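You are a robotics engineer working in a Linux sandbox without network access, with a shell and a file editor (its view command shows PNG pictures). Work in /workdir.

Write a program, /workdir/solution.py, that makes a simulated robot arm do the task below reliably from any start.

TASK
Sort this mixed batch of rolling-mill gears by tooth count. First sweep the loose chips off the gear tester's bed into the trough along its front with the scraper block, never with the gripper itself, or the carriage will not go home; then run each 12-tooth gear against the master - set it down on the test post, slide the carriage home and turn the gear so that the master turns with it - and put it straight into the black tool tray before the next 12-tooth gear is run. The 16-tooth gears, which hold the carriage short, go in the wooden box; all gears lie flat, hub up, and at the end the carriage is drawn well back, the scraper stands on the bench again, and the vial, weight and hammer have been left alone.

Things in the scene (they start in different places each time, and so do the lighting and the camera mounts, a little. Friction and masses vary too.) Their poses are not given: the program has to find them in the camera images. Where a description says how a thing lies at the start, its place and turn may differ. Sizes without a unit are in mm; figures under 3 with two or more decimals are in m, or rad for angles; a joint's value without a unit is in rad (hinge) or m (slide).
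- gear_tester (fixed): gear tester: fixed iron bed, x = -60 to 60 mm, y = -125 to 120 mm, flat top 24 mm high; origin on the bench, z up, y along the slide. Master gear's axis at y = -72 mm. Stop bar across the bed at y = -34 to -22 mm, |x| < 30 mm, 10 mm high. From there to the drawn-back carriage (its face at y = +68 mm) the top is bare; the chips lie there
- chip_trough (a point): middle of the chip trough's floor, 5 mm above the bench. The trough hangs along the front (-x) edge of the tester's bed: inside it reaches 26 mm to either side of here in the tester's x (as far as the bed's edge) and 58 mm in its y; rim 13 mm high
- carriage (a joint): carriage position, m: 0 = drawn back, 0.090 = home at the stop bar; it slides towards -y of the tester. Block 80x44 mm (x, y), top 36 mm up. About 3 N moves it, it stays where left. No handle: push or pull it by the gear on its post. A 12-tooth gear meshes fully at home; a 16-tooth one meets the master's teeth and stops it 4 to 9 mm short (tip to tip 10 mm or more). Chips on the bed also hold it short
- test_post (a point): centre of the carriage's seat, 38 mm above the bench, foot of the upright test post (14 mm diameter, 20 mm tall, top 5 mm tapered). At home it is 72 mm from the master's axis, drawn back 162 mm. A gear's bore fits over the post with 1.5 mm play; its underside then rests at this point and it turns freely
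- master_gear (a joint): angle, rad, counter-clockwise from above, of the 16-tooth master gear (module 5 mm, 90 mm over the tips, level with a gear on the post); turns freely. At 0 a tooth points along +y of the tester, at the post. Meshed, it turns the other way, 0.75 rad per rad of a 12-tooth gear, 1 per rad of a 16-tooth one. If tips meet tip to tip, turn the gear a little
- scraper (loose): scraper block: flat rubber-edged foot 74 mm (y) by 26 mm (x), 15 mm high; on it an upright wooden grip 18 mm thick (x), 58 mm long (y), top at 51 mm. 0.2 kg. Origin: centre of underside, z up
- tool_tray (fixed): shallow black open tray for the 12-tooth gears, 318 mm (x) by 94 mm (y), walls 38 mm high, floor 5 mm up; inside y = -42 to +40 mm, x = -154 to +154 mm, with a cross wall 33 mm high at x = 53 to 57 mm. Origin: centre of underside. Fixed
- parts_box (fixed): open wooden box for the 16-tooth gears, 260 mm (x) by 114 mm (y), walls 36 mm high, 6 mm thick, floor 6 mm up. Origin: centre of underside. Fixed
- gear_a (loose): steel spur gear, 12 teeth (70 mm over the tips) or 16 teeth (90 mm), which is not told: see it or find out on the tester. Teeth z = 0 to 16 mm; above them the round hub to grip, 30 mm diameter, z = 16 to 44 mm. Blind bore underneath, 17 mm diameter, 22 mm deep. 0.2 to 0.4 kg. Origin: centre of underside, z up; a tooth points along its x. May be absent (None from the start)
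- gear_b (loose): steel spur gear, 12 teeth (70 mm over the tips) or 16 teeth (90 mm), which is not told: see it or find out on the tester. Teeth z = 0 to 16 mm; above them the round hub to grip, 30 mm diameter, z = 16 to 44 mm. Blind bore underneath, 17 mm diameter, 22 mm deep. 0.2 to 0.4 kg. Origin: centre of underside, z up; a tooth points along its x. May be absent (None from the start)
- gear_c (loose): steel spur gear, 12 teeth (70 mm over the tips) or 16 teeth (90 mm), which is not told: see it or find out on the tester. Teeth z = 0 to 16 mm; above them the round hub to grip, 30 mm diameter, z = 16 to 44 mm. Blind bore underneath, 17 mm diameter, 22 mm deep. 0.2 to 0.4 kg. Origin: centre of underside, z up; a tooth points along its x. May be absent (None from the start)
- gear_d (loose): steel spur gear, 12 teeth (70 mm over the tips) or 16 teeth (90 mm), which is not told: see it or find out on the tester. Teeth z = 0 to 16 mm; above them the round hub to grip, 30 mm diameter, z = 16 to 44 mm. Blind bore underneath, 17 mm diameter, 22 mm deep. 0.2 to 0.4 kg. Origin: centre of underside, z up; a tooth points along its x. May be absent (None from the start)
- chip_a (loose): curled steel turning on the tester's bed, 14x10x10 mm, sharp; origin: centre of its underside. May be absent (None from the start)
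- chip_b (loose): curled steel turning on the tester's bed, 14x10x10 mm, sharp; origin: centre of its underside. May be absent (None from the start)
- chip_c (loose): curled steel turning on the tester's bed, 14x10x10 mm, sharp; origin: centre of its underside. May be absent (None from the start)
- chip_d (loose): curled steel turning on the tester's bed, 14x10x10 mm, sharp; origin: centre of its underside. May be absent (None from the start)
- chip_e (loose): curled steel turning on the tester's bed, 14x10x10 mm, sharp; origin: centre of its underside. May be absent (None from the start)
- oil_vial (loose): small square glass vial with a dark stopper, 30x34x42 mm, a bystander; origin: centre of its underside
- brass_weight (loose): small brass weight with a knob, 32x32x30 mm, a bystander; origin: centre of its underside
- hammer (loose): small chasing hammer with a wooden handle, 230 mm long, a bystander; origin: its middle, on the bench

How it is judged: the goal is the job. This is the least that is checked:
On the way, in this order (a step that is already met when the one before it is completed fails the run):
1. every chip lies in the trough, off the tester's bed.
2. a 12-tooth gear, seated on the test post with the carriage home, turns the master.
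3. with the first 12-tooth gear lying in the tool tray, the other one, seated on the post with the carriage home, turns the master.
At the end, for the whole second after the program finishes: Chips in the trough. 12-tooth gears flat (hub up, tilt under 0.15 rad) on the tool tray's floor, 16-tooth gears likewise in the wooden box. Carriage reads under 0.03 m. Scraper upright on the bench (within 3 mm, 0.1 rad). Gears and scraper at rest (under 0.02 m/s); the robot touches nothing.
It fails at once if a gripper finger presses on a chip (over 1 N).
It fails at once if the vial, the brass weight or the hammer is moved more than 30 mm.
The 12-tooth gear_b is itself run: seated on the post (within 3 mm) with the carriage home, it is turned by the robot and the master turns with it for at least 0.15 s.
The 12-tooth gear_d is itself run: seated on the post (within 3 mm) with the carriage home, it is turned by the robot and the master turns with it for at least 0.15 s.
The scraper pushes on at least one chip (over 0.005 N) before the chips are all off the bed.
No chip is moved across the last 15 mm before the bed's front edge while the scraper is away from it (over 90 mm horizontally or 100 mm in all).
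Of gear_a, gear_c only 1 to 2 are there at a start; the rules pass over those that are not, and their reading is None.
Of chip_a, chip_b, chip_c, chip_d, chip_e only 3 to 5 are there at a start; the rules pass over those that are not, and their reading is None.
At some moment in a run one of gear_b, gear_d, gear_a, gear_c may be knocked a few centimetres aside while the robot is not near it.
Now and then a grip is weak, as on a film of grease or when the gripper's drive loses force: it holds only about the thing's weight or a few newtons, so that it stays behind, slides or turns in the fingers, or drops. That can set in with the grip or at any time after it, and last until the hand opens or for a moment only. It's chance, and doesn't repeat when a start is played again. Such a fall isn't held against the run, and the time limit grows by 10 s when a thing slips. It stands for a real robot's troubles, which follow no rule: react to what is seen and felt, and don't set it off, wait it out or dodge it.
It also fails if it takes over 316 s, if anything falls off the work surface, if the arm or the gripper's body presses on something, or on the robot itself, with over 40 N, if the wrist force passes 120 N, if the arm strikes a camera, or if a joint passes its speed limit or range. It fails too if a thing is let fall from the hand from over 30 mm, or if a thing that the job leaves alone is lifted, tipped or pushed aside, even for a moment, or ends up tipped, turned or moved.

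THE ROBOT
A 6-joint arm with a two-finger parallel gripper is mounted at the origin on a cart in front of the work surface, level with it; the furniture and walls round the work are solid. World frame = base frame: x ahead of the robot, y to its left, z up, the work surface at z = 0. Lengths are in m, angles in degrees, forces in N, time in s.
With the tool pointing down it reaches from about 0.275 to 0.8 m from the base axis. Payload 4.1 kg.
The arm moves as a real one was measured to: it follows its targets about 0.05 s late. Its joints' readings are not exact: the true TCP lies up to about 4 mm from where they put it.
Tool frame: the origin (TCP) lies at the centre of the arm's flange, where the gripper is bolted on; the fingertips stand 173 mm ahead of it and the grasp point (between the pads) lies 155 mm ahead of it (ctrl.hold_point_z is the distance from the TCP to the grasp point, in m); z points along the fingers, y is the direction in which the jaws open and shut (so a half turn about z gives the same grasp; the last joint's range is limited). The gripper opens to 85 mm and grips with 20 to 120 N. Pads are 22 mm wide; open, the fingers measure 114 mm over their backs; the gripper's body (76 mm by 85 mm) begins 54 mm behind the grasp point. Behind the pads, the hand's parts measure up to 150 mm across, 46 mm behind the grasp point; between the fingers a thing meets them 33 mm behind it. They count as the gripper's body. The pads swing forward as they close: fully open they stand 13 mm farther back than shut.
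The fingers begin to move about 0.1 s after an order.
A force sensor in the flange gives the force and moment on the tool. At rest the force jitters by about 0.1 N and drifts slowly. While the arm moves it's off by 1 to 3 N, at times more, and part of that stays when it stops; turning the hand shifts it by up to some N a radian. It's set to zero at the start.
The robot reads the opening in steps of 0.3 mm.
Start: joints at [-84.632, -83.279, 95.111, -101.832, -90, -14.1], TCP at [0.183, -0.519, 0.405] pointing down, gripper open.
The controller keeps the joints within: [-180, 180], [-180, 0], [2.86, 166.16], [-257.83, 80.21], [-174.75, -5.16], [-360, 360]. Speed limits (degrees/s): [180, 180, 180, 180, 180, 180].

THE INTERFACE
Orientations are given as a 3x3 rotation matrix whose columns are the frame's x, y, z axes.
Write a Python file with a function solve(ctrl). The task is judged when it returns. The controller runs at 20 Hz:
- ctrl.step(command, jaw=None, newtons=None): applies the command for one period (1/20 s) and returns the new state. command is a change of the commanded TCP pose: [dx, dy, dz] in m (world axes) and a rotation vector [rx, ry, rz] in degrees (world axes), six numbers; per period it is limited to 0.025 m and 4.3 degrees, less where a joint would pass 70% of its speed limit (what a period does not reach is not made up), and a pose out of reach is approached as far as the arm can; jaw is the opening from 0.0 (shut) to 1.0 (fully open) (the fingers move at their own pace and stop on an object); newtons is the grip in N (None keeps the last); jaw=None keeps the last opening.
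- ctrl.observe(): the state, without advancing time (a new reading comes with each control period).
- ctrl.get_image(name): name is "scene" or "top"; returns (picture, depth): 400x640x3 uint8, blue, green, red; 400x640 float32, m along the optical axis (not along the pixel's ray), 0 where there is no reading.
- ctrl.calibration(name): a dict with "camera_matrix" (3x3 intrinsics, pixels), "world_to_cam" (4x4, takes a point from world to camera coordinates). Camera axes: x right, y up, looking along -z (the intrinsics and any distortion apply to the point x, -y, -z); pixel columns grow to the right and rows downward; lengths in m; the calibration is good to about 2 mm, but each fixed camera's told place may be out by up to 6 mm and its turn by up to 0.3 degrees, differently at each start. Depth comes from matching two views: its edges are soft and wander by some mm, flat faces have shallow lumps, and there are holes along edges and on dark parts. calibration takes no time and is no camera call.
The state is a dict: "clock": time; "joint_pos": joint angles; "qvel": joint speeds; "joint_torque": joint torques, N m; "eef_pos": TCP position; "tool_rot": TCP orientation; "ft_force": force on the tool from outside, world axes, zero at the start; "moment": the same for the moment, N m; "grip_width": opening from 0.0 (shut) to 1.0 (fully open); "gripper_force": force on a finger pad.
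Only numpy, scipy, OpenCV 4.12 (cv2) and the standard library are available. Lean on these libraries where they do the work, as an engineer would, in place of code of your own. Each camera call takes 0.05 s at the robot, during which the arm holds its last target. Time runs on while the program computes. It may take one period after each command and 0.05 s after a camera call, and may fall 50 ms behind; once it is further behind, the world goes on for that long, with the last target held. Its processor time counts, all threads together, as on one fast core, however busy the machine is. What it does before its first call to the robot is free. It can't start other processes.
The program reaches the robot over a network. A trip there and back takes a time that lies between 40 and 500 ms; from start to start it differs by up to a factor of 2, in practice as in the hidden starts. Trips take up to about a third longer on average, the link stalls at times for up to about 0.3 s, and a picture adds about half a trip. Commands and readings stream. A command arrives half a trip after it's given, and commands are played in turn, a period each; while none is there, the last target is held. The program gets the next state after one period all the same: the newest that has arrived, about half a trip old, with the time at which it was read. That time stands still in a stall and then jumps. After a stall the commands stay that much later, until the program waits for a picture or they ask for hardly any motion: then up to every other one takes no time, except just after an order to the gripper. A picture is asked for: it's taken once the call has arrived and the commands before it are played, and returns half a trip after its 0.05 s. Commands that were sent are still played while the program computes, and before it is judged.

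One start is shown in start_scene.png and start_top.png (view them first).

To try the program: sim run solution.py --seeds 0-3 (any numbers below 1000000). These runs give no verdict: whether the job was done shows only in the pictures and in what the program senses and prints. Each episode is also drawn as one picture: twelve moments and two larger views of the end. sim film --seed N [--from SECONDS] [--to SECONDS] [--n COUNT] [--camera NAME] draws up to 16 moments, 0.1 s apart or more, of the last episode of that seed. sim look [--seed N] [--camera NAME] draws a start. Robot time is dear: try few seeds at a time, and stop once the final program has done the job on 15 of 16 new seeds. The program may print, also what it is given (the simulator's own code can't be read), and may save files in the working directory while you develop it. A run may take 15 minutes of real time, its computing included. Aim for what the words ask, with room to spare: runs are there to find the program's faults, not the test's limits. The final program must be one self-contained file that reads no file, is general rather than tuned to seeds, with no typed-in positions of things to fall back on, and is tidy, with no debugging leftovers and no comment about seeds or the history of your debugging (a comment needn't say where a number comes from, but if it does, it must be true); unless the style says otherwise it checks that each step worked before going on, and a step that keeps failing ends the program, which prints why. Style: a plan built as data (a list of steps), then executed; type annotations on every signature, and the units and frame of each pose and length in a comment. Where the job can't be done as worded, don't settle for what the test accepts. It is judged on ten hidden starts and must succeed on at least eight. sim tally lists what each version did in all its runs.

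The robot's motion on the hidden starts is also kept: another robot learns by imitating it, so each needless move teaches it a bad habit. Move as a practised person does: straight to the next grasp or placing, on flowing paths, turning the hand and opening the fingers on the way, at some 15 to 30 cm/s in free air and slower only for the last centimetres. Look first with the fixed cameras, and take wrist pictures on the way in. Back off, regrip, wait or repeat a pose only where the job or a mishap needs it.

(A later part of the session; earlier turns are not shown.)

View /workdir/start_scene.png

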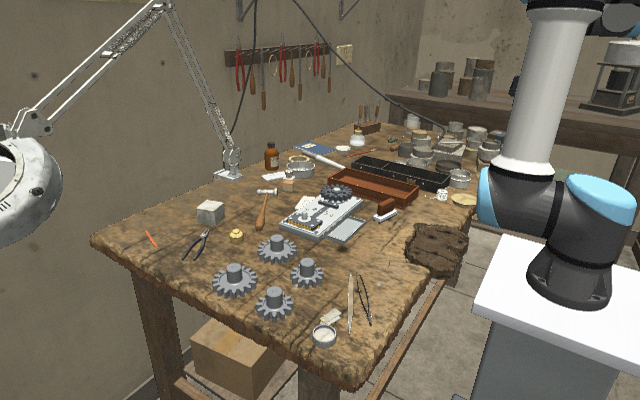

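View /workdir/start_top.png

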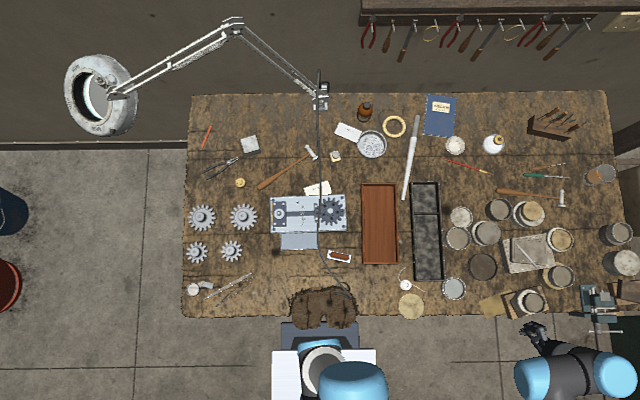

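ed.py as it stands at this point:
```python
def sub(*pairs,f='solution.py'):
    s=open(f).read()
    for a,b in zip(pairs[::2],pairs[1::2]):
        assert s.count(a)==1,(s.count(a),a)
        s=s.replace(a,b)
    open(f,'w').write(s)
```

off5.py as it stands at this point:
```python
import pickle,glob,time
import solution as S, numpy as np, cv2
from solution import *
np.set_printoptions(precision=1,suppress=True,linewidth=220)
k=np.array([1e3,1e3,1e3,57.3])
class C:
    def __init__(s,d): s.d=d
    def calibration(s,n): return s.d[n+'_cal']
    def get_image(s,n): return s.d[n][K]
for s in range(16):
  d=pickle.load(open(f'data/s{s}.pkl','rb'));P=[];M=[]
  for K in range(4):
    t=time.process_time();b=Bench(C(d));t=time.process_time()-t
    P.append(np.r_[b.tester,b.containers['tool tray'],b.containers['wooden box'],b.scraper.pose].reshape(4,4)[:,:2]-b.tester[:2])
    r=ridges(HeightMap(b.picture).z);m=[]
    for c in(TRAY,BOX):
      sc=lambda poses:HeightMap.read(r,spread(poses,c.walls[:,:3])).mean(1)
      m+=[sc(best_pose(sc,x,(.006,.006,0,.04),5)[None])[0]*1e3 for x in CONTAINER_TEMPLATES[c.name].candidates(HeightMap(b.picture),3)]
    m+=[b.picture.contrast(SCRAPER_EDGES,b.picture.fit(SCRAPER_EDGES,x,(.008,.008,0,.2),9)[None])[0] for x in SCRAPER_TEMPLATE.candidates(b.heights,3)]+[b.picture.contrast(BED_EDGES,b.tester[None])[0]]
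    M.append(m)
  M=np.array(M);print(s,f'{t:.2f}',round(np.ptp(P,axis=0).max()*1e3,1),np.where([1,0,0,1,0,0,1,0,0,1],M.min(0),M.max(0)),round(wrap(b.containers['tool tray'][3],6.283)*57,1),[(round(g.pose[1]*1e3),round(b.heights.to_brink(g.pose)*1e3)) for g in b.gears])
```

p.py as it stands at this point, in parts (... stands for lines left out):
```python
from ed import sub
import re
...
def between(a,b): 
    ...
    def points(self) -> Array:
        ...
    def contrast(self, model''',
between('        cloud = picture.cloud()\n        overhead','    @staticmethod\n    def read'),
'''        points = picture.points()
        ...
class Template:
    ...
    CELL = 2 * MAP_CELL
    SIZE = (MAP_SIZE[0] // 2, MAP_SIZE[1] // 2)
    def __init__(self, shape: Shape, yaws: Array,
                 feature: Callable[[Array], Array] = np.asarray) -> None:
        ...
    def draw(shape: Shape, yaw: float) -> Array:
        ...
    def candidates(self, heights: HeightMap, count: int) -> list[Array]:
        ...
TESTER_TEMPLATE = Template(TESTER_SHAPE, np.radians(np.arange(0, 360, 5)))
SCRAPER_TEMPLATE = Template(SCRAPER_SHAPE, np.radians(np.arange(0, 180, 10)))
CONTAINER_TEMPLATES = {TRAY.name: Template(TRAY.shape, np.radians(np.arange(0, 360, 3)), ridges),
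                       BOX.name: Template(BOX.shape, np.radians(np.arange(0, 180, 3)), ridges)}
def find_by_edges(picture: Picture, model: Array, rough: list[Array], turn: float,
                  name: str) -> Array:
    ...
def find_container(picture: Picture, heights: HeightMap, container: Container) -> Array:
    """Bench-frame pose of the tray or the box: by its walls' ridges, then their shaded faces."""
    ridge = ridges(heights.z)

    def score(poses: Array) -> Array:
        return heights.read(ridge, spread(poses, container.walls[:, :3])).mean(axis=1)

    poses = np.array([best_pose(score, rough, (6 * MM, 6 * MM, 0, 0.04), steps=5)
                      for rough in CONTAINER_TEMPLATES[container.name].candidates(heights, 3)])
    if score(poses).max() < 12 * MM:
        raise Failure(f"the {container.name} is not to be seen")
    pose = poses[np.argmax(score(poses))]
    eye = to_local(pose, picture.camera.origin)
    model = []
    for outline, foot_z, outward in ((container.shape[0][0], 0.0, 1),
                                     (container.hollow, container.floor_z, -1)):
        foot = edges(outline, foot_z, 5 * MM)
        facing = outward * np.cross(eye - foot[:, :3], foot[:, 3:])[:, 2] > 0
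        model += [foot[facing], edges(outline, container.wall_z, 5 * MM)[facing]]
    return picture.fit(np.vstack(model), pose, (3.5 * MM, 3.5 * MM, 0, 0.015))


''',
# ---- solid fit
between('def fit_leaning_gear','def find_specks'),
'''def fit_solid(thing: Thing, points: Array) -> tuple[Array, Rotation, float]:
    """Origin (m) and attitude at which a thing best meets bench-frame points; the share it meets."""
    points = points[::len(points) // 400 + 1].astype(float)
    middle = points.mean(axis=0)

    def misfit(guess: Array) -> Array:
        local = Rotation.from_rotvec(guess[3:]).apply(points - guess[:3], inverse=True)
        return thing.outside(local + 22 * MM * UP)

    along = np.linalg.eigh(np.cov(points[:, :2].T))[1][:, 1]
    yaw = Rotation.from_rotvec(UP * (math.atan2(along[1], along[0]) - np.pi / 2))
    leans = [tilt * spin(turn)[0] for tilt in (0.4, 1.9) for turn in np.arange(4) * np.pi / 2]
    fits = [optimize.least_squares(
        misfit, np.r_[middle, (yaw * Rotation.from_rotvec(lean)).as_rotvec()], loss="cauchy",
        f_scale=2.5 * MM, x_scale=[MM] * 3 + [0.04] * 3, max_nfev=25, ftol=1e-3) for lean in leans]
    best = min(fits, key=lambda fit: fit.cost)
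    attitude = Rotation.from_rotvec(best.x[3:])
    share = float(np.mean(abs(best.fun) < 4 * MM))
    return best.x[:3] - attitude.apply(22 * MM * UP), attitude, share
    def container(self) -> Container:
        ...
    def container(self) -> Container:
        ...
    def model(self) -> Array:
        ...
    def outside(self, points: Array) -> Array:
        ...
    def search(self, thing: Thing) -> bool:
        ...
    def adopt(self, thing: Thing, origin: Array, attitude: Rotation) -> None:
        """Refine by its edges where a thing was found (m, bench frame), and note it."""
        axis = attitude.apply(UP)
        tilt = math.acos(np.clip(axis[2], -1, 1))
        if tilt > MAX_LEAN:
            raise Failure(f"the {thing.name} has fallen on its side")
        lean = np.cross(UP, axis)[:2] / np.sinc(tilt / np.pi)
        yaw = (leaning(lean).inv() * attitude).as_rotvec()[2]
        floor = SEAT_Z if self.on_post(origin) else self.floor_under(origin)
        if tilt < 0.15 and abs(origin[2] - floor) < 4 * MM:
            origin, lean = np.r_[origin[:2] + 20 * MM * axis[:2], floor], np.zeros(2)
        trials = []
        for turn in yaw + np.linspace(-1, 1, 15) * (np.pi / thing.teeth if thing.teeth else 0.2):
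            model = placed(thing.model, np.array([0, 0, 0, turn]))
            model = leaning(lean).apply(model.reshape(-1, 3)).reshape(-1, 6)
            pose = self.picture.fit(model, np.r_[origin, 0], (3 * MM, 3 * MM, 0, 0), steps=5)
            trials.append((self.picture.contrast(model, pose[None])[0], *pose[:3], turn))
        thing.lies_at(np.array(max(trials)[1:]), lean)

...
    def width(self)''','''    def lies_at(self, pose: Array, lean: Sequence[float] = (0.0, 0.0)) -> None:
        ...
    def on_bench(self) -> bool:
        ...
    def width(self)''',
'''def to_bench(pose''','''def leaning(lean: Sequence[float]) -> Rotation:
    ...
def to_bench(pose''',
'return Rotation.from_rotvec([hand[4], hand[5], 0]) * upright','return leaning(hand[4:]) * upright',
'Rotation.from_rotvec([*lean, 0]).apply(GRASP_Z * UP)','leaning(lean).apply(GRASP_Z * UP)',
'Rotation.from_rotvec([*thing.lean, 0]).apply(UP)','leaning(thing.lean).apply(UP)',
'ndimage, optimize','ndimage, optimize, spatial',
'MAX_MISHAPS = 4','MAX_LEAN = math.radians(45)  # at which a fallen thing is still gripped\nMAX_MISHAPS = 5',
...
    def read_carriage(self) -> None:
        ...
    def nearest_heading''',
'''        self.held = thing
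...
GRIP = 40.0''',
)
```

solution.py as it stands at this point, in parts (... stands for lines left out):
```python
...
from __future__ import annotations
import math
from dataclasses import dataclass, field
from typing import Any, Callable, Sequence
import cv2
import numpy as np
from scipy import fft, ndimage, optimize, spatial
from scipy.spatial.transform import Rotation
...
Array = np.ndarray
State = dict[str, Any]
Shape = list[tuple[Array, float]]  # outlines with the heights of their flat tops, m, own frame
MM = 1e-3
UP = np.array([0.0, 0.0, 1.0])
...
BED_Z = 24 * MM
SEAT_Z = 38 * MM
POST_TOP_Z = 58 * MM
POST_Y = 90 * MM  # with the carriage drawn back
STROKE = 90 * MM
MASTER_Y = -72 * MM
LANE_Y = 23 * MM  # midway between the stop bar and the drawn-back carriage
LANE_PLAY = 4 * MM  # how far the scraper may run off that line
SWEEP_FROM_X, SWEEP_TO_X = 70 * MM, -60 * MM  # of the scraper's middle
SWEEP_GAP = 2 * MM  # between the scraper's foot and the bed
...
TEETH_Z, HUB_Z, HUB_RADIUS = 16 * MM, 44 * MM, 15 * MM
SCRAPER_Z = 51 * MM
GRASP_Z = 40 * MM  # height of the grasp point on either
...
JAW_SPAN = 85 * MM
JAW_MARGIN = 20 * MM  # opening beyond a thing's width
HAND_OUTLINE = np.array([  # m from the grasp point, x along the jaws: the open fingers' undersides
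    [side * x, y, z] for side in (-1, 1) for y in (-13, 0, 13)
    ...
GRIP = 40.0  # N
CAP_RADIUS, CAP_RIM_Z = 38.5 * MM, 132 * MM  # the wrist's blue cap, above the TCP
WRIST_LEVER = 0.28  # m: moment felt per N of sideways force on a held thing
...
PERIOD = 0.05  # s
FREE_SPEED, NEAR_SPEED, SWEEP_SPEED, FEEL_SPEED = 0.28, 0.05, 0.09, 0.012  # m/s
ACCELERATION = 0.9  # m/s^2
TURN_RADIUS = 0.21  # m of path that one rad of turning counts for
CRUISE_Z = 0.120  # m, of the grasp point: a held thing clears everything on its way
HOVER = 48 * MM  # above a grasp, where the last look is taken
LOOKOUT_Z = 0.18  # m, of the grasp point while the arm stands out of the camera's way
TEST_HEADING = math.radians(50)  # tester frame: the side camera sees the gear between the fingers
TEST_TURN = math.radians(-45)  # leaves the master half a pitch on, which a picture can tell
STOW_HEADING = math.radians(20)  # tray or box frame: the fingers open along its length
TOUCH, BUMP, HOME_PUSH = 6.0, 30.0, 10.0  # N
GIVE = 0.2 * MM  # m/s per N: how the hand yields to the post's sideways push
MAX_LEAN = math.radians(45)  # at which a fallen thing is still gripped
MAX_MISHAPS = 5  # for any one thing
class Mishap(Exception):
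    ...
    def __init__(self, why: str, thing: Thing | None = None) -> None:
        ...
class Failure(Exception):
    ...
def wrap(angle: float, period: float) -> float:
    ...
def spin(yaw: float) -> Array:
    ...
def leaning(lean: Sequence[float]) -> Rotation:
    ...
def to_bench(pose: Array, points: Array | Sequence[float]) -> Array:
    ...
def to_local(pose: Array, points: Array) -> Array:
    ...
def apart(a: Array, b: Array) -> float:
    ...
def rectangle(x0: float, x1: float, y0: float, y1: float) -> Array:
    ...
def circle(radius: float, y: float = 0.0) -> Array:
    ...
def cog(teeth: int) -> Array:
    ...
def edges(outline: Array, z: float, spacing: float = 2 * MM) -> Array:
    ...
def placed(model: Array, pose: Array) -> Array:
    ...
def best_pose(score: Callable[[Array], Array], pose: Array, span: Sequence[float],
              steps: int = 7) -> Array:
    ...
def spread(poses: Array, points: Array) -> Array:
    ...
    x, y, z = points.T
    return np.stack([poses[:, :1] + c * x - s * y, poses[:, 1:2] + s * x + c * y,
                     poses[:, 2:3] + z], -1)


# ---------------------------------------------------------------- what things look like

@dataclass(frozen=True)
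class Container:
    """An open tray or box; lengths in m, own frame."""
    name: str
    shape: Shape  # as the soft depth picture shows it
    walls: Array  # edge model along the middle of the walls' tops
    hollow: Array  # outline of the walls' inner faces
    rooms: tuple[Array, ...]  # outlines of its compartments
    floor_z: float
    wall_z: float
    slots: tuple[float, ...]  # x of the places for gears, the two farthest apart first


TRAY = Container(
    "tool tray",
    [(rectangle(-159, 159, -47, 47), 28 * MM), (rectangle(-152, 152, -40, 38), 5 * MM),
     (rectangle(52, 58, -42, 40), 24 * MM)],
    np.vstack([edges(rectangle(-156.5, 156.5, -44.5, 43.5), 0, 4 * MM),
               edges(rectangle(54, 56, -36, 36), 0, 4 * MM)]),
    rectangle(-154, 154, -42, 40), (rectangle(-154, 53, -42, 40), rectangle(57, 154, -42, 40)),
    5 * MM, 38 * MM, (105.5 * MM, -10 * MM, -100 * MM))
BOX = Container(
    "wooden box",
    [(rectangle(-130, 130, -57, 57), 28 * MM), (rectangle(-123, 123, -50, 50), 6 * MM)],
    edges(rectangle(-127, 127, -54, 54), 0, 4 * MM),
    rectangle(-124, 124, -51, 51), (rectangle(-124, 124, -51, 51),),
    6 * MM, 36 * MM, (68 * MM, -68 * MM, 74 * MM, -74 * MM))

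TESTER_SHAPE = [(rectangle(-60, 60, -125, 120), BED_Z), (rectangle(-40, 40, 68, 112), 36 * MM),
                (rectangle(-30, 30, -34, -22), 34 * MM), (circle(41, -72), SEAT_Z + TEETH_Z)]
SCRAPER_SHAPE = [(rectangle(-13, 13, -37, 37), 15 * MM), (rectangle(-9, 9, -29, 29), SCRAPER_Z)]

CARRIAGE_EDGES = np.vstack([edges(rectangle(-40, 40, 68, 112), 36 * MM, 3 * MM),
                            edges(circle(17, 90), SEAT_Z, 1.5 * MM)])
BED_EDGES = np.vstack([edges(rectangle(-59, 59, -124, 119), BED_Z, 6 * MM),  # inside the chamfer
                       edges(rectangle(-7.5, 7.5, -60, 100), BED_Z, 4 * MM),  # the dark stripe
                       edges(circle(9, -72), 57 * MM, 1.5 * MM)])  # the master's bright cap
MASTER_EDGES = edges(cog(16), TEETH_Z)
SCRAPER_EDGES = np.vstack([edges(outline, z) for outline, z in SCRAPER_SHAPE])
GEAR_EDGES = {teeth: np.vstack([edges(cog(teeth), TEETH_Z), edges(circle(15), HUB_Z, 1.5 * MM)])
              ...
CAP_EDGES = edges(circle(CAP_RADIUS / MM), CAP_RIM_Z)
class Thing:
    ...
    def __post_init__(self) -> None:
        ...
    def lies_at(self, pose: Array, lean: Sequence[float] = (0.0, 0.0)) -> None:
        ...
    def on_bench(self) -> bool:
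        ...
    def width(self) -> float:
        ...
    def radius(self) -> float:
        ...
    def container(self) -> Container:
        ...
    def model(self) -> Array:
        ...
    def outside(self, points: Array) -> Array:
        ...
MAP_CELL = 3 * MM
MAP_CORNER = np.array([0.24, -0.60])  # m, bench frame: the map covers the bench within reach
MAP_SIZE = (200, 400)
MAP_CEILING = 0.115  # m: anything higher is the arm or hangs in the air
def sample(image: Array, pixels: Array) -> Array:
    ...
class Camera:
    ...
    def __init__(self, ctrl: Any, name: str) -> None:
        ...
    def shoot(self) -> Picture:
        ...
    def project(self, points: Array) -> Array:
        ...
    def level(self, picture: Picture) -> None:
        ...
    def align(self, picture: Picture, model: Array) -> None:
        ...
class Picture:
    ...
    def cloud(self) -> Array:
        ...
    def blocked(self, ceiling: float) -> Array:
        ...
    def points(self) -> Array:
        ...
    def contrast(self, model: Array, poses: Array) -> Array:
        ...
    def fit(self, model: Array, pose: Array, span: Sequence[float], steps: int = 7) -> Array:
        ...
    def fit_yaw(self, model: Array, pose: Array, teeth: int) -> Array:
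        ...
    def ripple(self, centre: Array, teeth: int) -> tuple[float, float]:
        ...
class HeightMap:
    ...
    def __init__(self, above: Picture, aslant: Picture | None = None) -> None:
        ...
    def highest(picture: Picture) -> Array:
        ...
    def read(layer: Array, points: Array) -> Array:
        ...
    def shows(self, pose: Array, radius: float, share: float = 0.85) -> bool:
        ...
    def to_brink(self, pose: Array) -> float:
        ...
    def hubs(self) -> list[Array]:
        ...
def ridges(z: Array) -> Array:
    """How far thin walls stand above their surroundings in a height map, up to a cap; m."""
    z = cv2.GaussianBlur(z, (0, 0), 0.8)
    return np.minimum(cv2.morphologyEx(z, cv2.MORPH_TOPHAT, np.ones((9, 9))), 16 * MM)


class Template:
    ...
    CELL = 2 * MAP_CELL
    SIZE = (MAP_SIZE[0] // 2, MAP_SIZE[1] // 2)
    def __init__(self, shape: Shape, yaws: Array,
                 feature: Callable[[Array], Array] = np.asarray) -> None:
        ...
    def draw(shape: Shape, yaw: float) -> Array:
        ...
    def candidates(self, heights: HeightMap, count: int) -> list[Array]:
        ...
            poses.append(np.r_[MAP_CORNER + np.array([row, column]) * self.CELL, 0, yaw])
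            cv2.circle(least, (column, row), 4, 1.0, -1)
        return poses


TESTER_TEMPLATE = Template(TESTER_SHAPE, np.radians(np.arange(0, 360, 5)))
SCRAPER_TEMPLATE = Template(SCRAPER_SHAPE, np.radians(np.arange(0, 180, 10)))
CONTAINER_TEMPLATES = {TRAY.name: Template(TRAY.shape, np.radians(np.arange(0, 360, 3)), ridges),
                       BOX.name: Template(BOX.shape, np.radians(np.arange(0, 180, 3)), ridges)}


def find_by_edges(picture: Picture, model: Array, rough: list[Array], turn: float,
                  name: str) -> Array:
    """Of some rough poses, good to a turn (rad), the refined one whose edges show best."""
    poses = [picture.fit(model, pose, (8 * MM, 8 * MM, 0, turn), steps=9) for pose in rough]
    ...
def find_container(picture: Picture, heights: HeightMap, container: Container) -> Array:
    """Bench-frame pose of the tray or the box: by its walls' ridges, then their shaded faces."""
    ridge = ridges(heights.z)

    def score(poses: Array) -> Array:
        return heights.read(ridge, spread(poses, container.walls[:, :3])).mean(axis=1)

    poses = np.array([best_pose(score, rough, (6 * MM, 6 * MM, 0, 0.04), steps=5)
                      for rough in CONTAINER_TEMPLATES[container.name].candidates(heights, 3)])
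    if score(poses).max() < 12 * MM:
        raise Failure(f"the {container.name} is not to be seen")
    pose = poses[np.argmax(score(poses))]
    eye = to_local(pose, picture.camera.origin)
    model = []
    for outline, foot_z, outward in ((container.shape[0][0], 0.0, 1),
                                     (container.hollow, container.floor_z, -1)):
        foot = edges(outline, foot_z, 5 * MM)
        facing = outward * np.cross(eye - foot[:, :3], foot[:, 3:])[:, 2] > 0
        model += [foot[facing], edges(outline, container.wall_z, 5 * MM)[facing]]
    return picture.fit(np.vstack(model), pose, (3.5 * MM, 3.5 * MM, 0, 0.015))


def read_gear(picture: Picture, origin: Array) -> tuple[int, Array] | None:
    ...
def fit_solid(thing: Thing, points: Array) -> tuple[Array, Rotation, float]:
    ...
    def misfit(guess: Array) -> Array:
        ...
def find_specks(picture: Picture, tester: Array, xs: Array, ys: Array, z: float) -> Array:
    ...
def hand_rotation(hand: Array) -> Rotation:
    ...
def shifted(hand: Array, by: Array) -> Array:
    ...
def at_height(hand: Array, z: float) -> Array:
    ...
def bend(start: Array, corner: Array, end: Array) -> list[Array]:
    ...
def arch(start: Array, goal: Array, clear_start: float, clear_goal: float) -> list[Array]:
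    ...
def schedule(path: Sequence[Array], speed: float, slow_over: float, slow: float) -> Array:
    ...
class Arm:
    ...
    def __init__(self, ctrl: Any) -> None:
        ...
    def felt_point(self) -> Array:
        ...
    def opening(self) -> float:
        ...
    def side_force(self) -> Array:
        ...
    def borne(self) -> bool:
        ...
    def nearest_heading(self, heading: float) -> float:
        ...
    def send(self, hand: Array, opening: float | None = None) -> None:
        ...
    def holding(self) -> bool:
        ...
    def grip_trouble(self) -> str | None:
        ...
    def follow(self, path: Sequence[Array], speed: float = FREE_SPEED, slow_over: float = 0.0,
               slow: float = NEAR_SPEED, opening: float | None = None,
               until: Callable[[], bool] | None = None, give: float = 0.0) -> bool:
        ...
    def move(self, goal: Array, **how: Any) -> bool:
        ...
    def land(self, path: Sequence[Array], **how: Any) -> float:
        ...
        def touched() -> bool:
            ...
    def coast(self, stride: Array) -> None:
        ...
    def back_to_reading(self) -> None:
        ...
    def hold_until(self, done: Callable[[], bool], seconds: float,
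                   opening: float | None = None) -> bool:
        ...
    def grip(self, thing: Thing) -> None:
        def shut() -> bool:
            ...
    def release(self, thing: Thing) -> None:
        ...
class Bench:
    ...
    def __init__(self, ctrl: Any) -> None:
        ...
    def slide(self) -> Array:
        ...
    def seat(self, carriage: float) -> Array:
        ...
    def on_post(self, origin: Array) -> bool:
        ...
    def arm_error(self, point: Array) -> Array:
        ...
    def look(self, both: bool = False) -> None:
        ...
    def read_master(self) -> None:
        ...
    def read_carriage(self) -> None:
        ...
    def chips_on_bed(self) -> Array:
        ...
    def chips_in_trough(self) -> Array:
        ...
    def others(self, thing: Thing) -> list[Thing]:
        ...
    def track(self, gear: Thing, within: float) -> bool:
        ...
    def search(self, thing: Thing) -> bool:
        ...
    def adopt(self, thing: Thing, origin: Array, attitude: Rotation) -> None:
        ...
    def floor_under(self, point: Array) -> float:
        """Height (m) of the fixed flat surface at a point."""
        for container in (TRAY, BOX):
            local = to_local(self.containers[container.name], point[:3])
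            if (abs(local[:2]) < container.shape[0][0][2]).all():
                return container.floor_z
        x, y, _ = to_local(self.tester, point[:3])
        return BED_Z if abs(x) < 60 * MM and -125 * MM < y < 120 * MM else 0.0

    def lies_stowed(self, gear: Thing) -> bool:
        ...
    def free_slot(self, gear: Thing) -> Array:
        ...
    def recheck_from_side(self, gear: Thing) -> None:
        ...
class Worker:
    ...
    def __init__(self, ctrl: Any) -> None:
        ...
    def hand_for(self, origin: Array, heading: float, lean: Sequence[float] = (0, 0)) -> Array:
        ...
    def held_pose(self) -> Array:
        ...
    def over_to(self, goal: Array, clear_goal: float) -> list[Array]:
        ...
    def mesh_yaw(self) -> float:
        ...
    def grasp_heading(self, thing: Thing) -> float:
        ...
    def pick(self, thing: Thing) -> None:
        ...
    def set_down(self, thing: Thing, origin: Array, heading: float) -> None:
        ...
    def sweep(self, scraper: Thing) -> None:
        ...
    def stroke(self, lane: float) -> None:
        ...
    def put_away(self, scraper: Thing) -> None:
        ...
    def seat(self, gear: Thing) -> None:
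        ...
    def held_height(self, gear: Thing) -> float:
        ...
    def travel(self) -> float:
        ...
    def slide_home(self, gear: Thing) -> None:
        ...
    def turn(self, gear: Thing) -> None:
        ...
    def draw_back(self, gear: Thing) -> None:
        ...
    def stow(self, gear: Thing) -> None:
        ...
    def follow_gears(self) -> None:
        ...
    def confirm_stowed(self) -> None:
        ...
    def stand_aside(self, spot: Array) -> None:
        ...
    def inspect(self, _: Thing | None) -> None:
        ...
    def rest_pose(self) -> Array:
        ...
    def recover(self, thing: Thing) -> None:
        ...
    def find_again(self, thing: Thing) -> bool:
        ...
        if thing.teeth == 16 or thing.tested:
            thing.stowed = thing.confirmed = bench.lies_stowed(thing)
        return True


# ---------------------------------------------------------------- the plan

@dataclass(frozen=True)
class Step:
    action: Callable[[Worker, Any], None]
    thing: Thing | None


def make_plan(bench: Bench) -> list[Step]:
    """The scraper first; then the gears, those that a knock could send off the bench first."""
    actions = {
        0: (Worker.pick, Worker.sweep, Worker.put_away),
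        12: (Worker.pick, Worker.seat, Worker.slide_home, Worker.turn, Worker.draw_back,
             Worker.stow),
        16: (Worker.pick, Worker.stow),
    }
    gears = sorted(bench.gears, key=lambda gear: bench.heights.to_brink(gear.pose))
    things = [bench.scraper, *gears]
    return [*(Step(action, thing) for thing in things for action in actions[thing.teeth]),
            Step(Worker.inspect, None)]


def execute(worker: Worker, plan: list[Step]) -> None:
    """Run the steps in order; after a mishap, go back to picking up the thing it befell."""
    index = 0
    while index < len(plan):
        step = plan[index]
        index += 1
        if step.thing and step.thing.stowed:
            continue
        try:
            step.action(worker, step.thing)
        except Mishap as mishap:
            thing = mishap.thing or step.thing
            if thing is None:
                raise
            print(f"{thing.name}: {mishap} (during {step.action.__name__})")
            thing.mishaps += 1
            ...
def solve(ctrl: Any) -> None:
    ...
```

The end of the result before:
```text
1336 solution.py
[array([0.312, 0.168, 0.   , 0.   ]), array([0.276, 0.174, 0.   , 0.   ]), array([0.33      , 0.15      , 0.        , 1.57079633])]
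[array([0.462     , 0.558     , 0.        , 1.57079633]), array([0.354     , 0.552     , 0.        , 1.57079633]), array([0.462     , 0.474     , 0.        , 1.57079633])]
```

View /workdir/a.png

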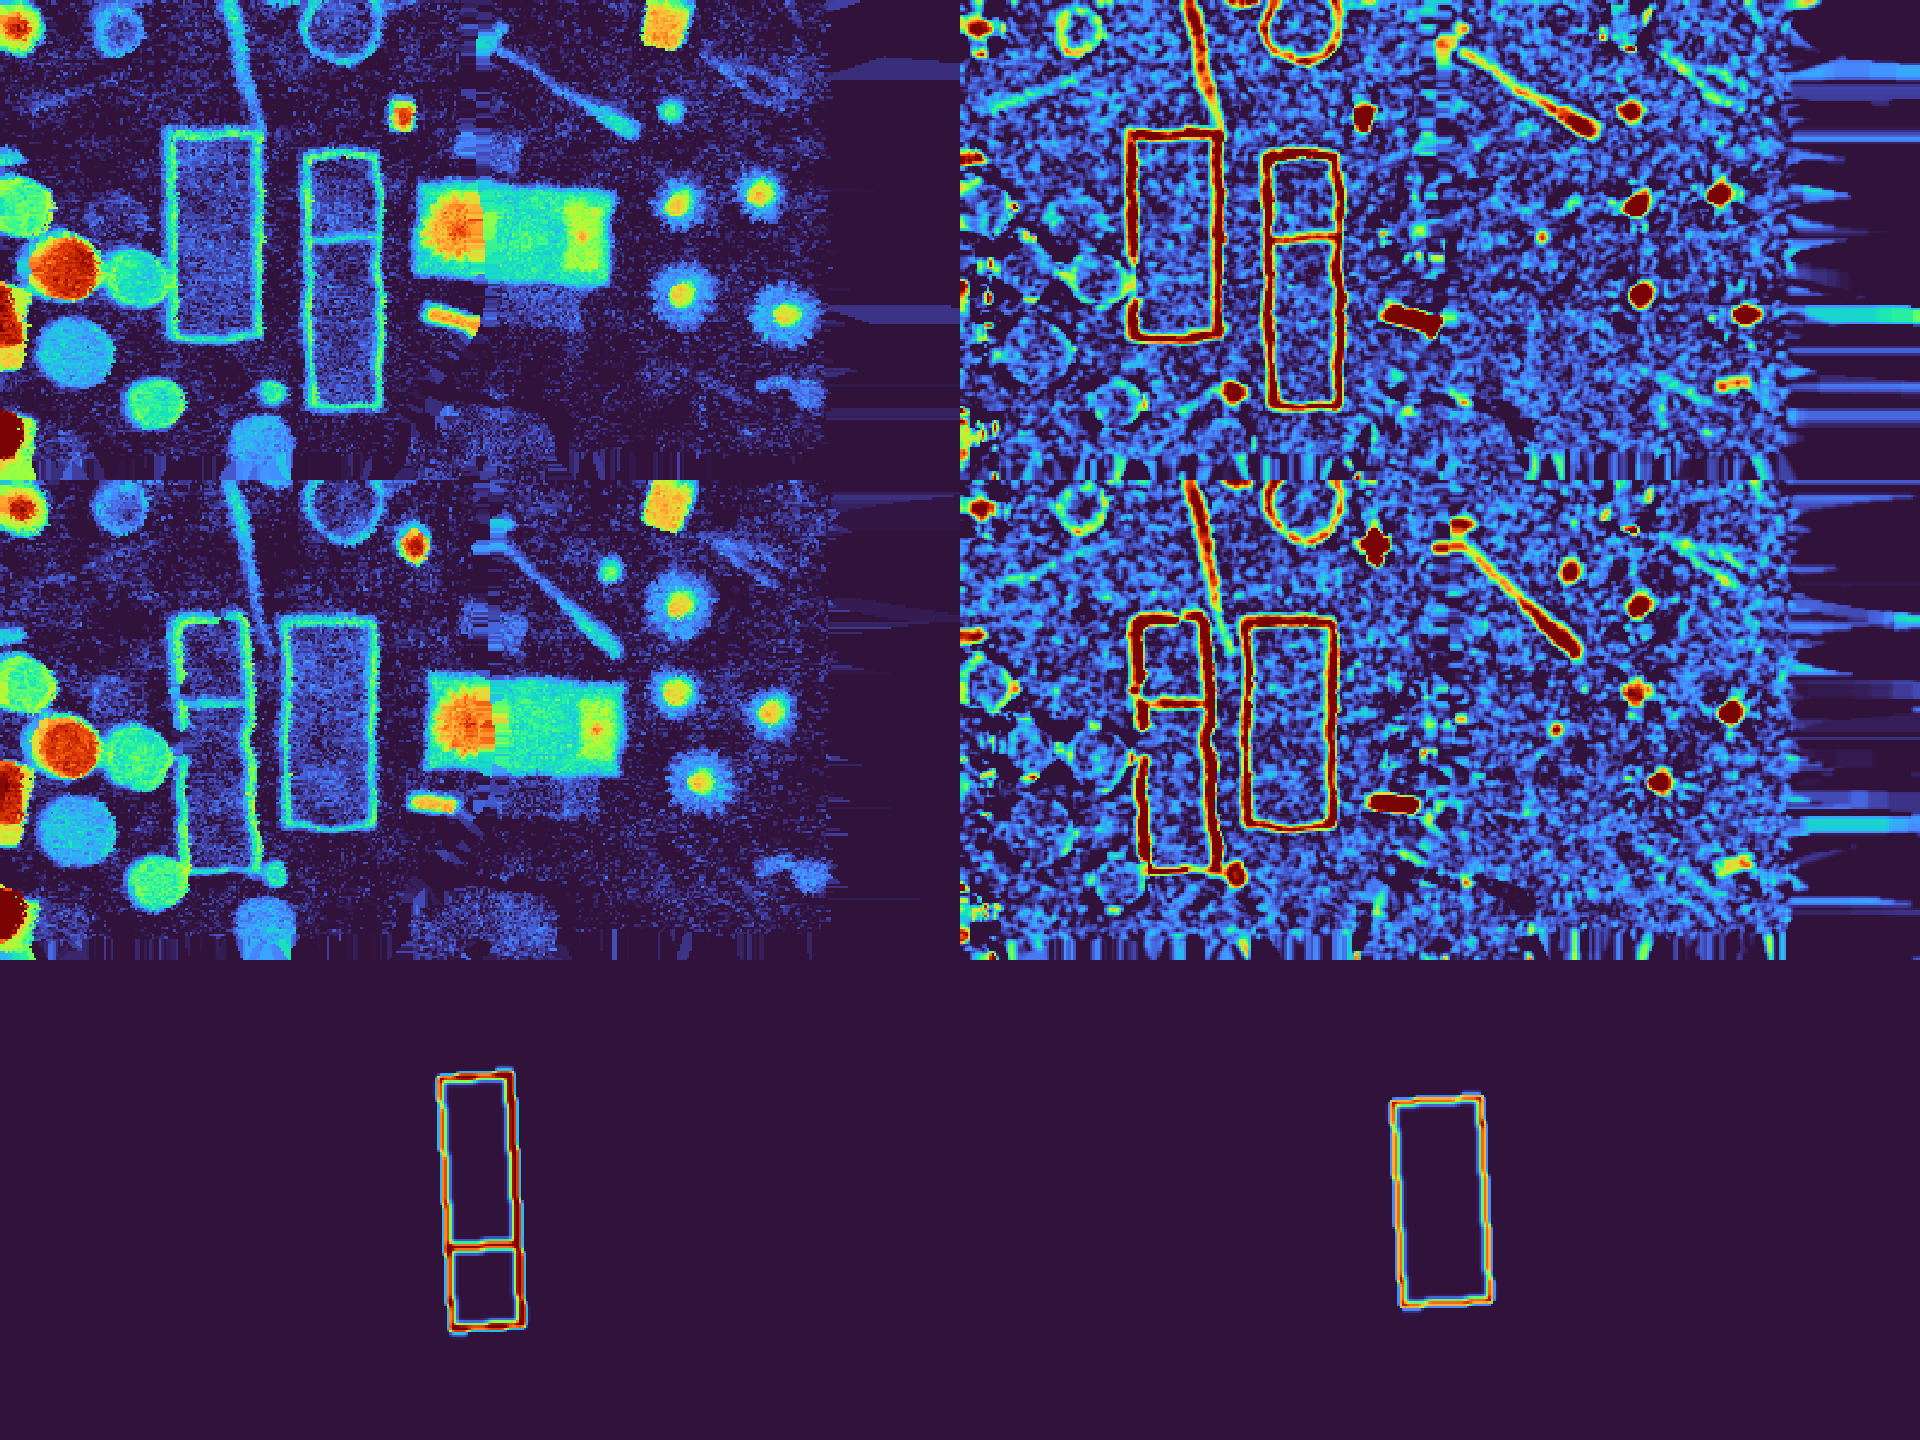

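```bash
cd /workdir; cat > p.py <<'E'
from ed import sub
s=open('solution.py').read()
def between(a,b): 
    i=s.index(a); return s[i:s.index(b,i)]
sub(between('@dataclass(frozen=True)\nclass Container','TESTER_SHAPE ='),
'''@dataclass(frozen=True)
class Container:
    """An open tray or box; lengths in m, own frame."""
    name: str
    outline: Array  # of the walls' outer faces
    hollow: Array  # of their inner faces
    rooms: tuple[Array, ...]  # of the compartments
    floor_z: float
    wall_z: float
    slots: tuple[float, ...]  # x of the places for gears, the two farthest apart first

    def shape(self) -> Shape:
        """As the soft depth picture shows it: with thicker walls."""
        grow = rectangle(-3, 3, -3, 3)
        return [(self.outline + grow, self.wall_z),
                *((room - grow, self.floor_z) for room in self.rooms)]

    def walls(self) -> Array:
        """Points along the middle of the walls."""
        return np.vstack([edges(room + rectangle(-2, 2, -2, 2), 0, 5 * MM)[:, :3]
                          for room in self.rooms])


TRAY = Container("tool tray", rectangle(-159, 159, -47, 47), rectangle(-154, 154, -42, 40),
                 (rectangle(-154, 53, -42, 40), rectangle(57, 154, -42, 40)),
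                 5 * MM, 38 * MM, (105.5 * MM, -10 * MM, -100 * MM))
BOX = Container("wooden box", rectangle(-130, 130, -57, 57), rectangle(-124, 124, -51, 51),
                (rectangle(-124, 124, -51, 51),),
                6 * MM, 36 * MM, (68 * MM, -68 * MM, 74 * MM, -74 * MM))

''',
'''{TRAY.name: Template(TRAY.shape, np.radians(np.arange(0, 360, 3)), ridges),
                       BOX.name: Template(BOX.shape, np.radians(np.arange(0, 180, 3)), ridges)}''',
'''{
    TRAY.name: Template(TRAY.shape(), np.radians(np.arange(0, 360, 3)), ridges),
    BOX.name: Template(BOX.shape(), np.radians(np.arange(0, 180, 3)), ridges)}''',
'((container.shape[0][0], 0.0, 1)','((container.outline, 0.0, 1)','container.shape[0][0][2]','container.outline[2]',
'ridge = ridges(heights.z)','ridge, walls = ridges(heights.z), container.walls()','container.walls[:, :3]','walls',
'np.minimum(cv2.morphologyEx(z, cv2.MORPH_TOPHAT, np.ones((9, 9))), 16 * MM)','np.clip(cv2.morphologyEx(z, cv2.MORPH_TOPHAT, np.ones((9, 9))) - 4 * MM, 0, 16 * MM)',
'< 12 * MM:\n        raise Failure(f"the {container','< 8 * MM:\n        raise Failure(f"the {container')
E
python3 p.py; sed -i 's/c.walls\[:,:3\]/c.walls()/' off5.py; python3 off5.py; python3 off6.py 21850,25.1,16,474,392 21850,34.6,16,474,392 42066,18.1,16,532,373 42066,48.5,12,470,225 42066,32.7,12,470,225 47403,16.4,12,548,361 47403,28.1,12,548,361 47403,67.2,16,461,273 34654,17.9,16,442,380; grep -n "^class \|^def " solution.py | awk '{printf "%s %s | ",$1,$2}'
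```

View /workdir/a.png

```text
0 1.11 0.5 [ 13.1   9.9   9.5  13.4   9.3   9.4 137.3  51.8  48.9 125.5] -1.0 [(381, 78), (251, 209), (245, 217), (349, 114)]
1 0.65 0.9 [ 12.2   9.8   9.4  13.6   9.8   9.9 124.1  40.8  36.7 106.2] 1.4 [(373, 89), (238, 226), (385, 80), (216, 249)]
2 0.64 0.5 [ 14.    9.9  10.1  13.6   9.5   9.2 137.6  61.1  71.5 129.6] 2.0 [(405, 51), (280, 179), (372, 89), (270, 192)]
3 0.64 0.3 [ 13.5  10.3  10.4  13.7  10.2  10.3 132.9  60.7  56.3 121.5] 0.7 [(242, 219), (393, 69), (382, 83), (246, 216)]
4 0.59 1.6 [ 11.5   9.3   9.   14.2  10.5  10.2 133.1  61.7  61.6 116.3] -1.0 [(387, 75), (277, 185), (375, 89)]
5 0.61 3.3 [ 12.4   9.9   9.7  13.4   9.2   9.6 107.5  65.5  68.7 109.3] 0.2 [(399, 63), (308, 155), (299, 163)]
6 0.55 0.2 [ 13.4  10.    9.8  13.3   9.6   9.6 128.1  58.5  58.6 114.6] 1.8 [(348, 117), (248, 217), (319, 149)]
7 0.58 0.7 [ 12.7  10.6  10.3  13.2   9.6   9.7 129.4  65.   69.7 114.4] 178.6 [(247, 213), (392, 70), (385, 78), (245, 218)]
8 0.57 0.5 [ 13.2  10.    9.9  13.4   9.3   9.7 143.7  63.3  68.9 125.1] -1.9 [(225, 234), (374, 86), (229, 233)]
9 0.67 0.3 [ 12.9  10.5   9.9  13.4   9.7   9.6 128.7  71.3  66.2 120.4] -2.1 [(273, 189), (362, 104), (242, 223), (249, 216)]
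10 0.64 0.3 [ 13.3  10.    9.8  13.9   9.9   9.8 130.5  38.1  36.8 111.6] 1.1 [(381, 75), (272, 187), (352, 107), (232, 227)]
11 0.64 1.7 [ 12.1   9.8   9.8  13.9   9.7   9.2 131.7  38.2  43.1 123.6] 0.4 [(293, 166), (367, 95), (249, 213), (293, 169)]
12 0.63 1.1 [ 11.5  10.   10.   13.8   9.3   9.6 138.6  61.9  62.4 127.2] -178.1 [(261, 201), (402, 60), (252, 210), (360, 102)]
13 0.51 0.3 [ 12.9   9.2   9.2  13.5   9.7   9.6 133.9  44.6  52.1 117.1] -1.6 [(377, 85), (275, 187), (372, 93)]
14 0.52 0.3 [ 13.6  10.    9.9  13.9   9.8  10.7 134.7  42.1  41.9 121.4] 1.5 [(359, 109), (239, 229), (281, 190)]
15 0.58 0.2 [ 14.1  10.   10.2  13.3   9.2   9.4 120.3  64.4  64.4 112.1] 2.4 [(244, 215), (348, 111), (382, 80), (260, 202)]
    fit 1161 [510.5  93.7  20.7] 25.0 0.88
21850,25.1,16,474,392 True [509.6  94.6  20.7  27.8] [ -5.  -24.2] 0.39
    fit 1168 [510.1  93.8  19.6] 24.0 0.87
21850,34.6,16,474,392 True [512.5  92.8  19.6  56.9] [ -0.4 -23.5] 0.32
    fit 813 [567.5  64.9  19.6] 0.0 0.93
42066,18.1,16,532,373 True [564.   65.1  19.6  -3.2] [ 0. -0.] 0.26
    fit 746 [470.5 225.   -1.5] 1.0 0.93
42066,48.5,12,470,225 True [470.1 224.8   0.  156.9] [0. 0.] 0.29
    fit 782 [470.2 224.6  -1.4] 0.0 0.9
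42066,32.7,12,470,225 True [470.  225.    0.   38.4] [0. 0.] 0.29
    fit 924 [542.2 281.6   8.8] 18.0 0.88
47403,16.4,12,548,361 True [542.5 282.9   8.8  68.9] [-12.6 -13.5] 0.29
    fit 690 [529.2 142.3  35.2] 1.0 0.88
47403,28.1,12,548,361 True [ 529.5  142.9   38.  -150.5] [0. 0.] 0.28
    fit 881 [417.9  17.9   9.2] 17.0 0.88
47403,67.2,16,461,273 True [415.5  17.9   9.2 -77.4] [ -0.2 -16.5] 0.34
    fit 1194 [496.1 202.    8.9] 13.0 0.83
34654,17.9,16,442,380 True [496.4 202.5   8.9  80. ] [-13.4  -0.5] 0.33
75:class Mishap(Exception): | 83:class Failure(Exception): | 89:def wrap(angle: | 94:def spin(yaw: | 99:def leaning(lean: | 104:def to_bench(pose: | 109:def to_local(pose: | 114:def apart(a: | 119:def rectangle(x0: | 123:def circle(radius: | 128:def cog(teeth: | 136:def edges(outline: | 148:def placed(model: | 153:def best_pose(score: | 165:def spread(poses: | 176:class Container: | 222:class Thing: | 287:def sample(image: | 294:class Camera: | 342:class Picture: | 394:class HeightMap: | 445:def ridges(z: | 451:class Template: | 497:def find_by_edges(picture: | 507:def find_container(picture: | 529:def read_gear(picture: | 541:def fit_solid(thing: | 562:def find_specks(picture: | 577:def hand_rotation(hand: | 583:def shifted(hand: | 588:def at_height(hand: | 592:def bend(start: | 598:def arch(start: | 608:def schedule(path: | 631:class Arm: | 767:class Bench: | 984:class Worker: | 1291:class Step: | 1296:def make_plan(bench: | 1310:def execute(worker: | 1332:def solve(ctrl: |
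```

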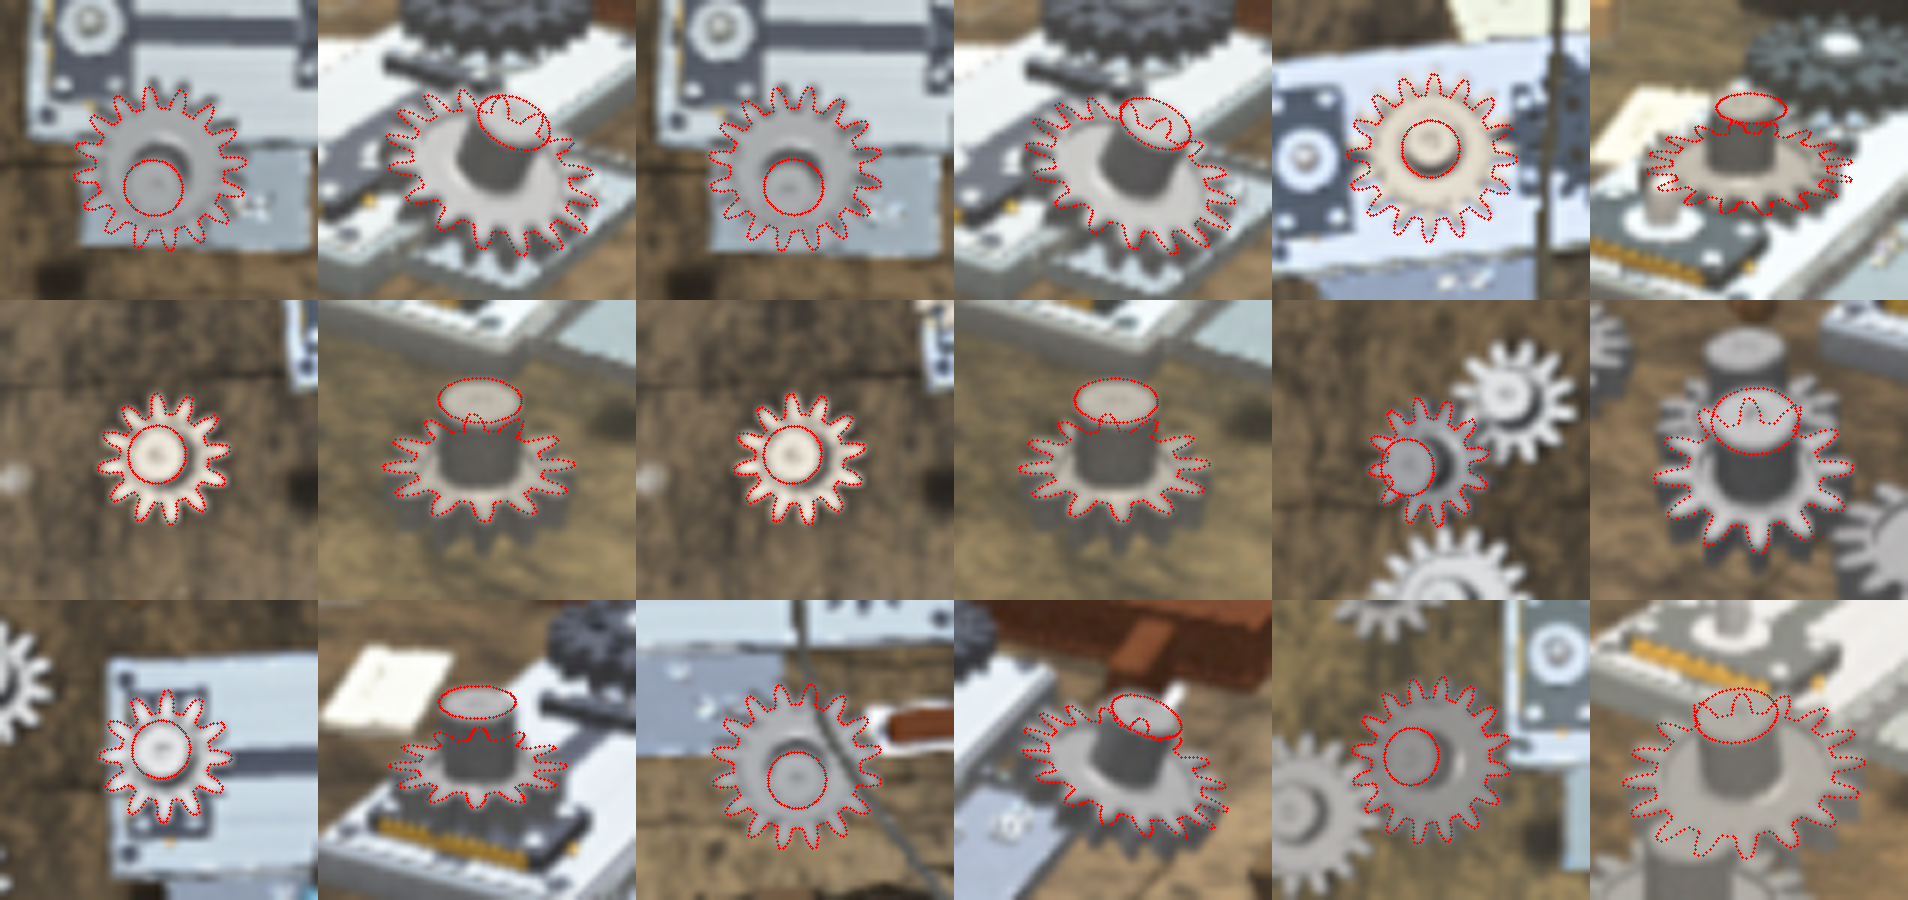

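```bash
cd /workdir; cat > p.py <<'E'
from ed import sub
sub('''        """Points along the middle of the walls."""
        return np.vstack([edges(room + rectangle(-2, 2, -2, 2), 0, 5 * MM)[:, :3]
                          for room in self.rooms])
''','''        """Points along the middle of the walls, the short ones counting twice."""
        walls = np.vstack([edges(room + rectangle(-2, 2, -2, 2), 0, 6 * MM) for room in self.rooms])
        return np.vstack([walls, walls[walls[:, 3] == 0]])[:, :3]
''',
'''    poses = np.array([best_pose(score, rough, (6 * MM, 6 * MM, 0, 0.04), steps=5)
                      for rough in CONTAINER_TEMPLATES[container.name].candidates(heights, 3)])
''','''    poses = np.array([best_pose(score, rough + [0, 0, 0, flip], (7 * MM, 7 * MM, 0, 0.04), steps=5)
                      for rough in CONTAINER_TEMPLATES[container.name].candidates(heights, 2)
                      for flip in (0, np.pi)])
''',
'''    return best.x[:3] - attitude.apply(22 * MM * UP), attitude, share''','''    origin = best.x[:3] - attitude.apply(22 * MM * UP) + 2 * MM * UP  # soft edges make it look low
    return origin, attitude, share''',
'''        if tilt < 0.15 and abs(origin[2] - floor) < 4 * MM:''','''        if tilt < 0.12 and abs(origin[2] - floor) < 5 * MM:''')
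E
python3 p.py; sed -i 's/round(np.ptp(P,axis=0).max()\*1e3,1)/np.ptp(P,axis=0)[1:].ravel()*1e3/; s/,\[(round(g.pose.*$/,[round(wrap(x,6.283)*57) for x in Y])/; s/P=\[\];M=\[\]/P=[];M=[];Y=[]/; s/^    M.append(m)/    M.append(m);Y.append(b.containers["tool tray"][3])/' off5.py; python3 off5.py
```

```text
0 0.69 [0.5 0.3 0.1 0.5 0.2 0.4] [ 12.8   9.9   7.3  13.5   7.4   7.5 137.3  51.8  48.9 125.5] -0.9 [-1, -1, -1, -1]
1 0.63 [0.4 0.1 0.2 0.  0.3 0.1] [ 11.    9.4   8.9  13.2   7.8   7.8 124.1  40.8  36.7 106.2] 1.3 [1, 1, 1, 1]
2 0.67 [0.3 0.1 0.1 0.2 0.4 0.5] [ 13.5   7.7   9.8  13.9   7.4   7.3 137.6  61.1  71.5 129.6] 1.9 [2, 2, 2, 2]
3 0.59 [0.4 0.2 0.1 0.1 0.2 0.2] [ 12.8   8.   10.   13.7   8.    8.2 132.9  60.7  56.3 121.5] 0.8 [1, 1, 1, 1]
4 0.56 [0.2 0.2 0.  0.2 0.1 0.2] [ 10.1   7.1   8.3  13.8   8.3   8.1 133.1  61.7  61.6 116.3] -1.0 [-1, -1, -1, -1]
5 0.62 [0.3 0.3 0.1 0.3 3.1 3.3] [ 11.4   7.7   7.5  13.5   7.4   7.5 107.5  65.5  68.7 109.3] 0.2 [0, 0, 0, 0]
6 0.57 [0.1 0.1 0.1 0.2 0.1 0.2] [ 12.7   7.8   7.8  13.3   7.6   7.5 128.1  58.5  58.6 114.6] 1.9 [2, 2, 2, 2]
7 0.64 [0.4 0.1 0.1 0.1 0.2 0.2] [ 11.6  10.2   9.7  12.8   7.6   7.7 129.4  65.   69.7 114.4] 0.4 [0, 0, 0, 0]
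8 0.63 [0.1 0.3 0.  0.3 0.1 0.2] [ 12.4   9.6   9.5  13.5   7.3   7.8 143.7  63.3  68.9 125.1] -2.0 [-2, -2, -2, -2]
9 0.63 [0.2 0.  0.2 0.2 0.3 0.1] [ 12.5   9.9   8.5  12.9   7.7   7.5 128.7  71.3  66.2 120.4] -2.0 [-2, -2, -2, -2]
10 0.63 [0.5 0.4 0.4 0.2 0.1 0.3] [ 12.6   9.4   9.2  13.8   7.8   7.8 130.5  38.1  36.8 111.6] 1.1 [1, 1, 1, 1]
11 0.61 [0.1 0.2 0.2 0.4 0.  0.3] [ 10.9   9.6   9.6  13.9   7.6   7.4 131.7  38.2  43.1 123.6] 0.3 [0, 0, 0, 0]
12 0.60 [0.4 0.2 0.3 0.2 0.2 0.4] [  9.9   7.8   8.7  13.9   7.7   8.1 138.6  61.9  62.4 127.2] 0.9 [1, 1, 1, 1]
13 0.58 [0.4 0.1 0.3 0.2 0.2 0.1] [ 12.3   8.3   8.2  13.4   7.8   7.6 133.9  44.6  52.1 117.1] -1.7 [-2, -2, -2, -2]
14 0.58 [0.2 0.1 0.3 0.2 0.3 0.1] [ 13.1   9.7   7.7  13.5   8.    8.6 134.7  42.1  41.9 121.4] 1.5 [1, 1, 1, 2]
15 0.66 [0.1 0.2 0.1 0.2 0.2 0.2] [ 13.7   9.9   8.1  13.4   7.3   7.4 120.3  64.4  64.4 112.1] 2.4 [2, 2, 2, 2]
```

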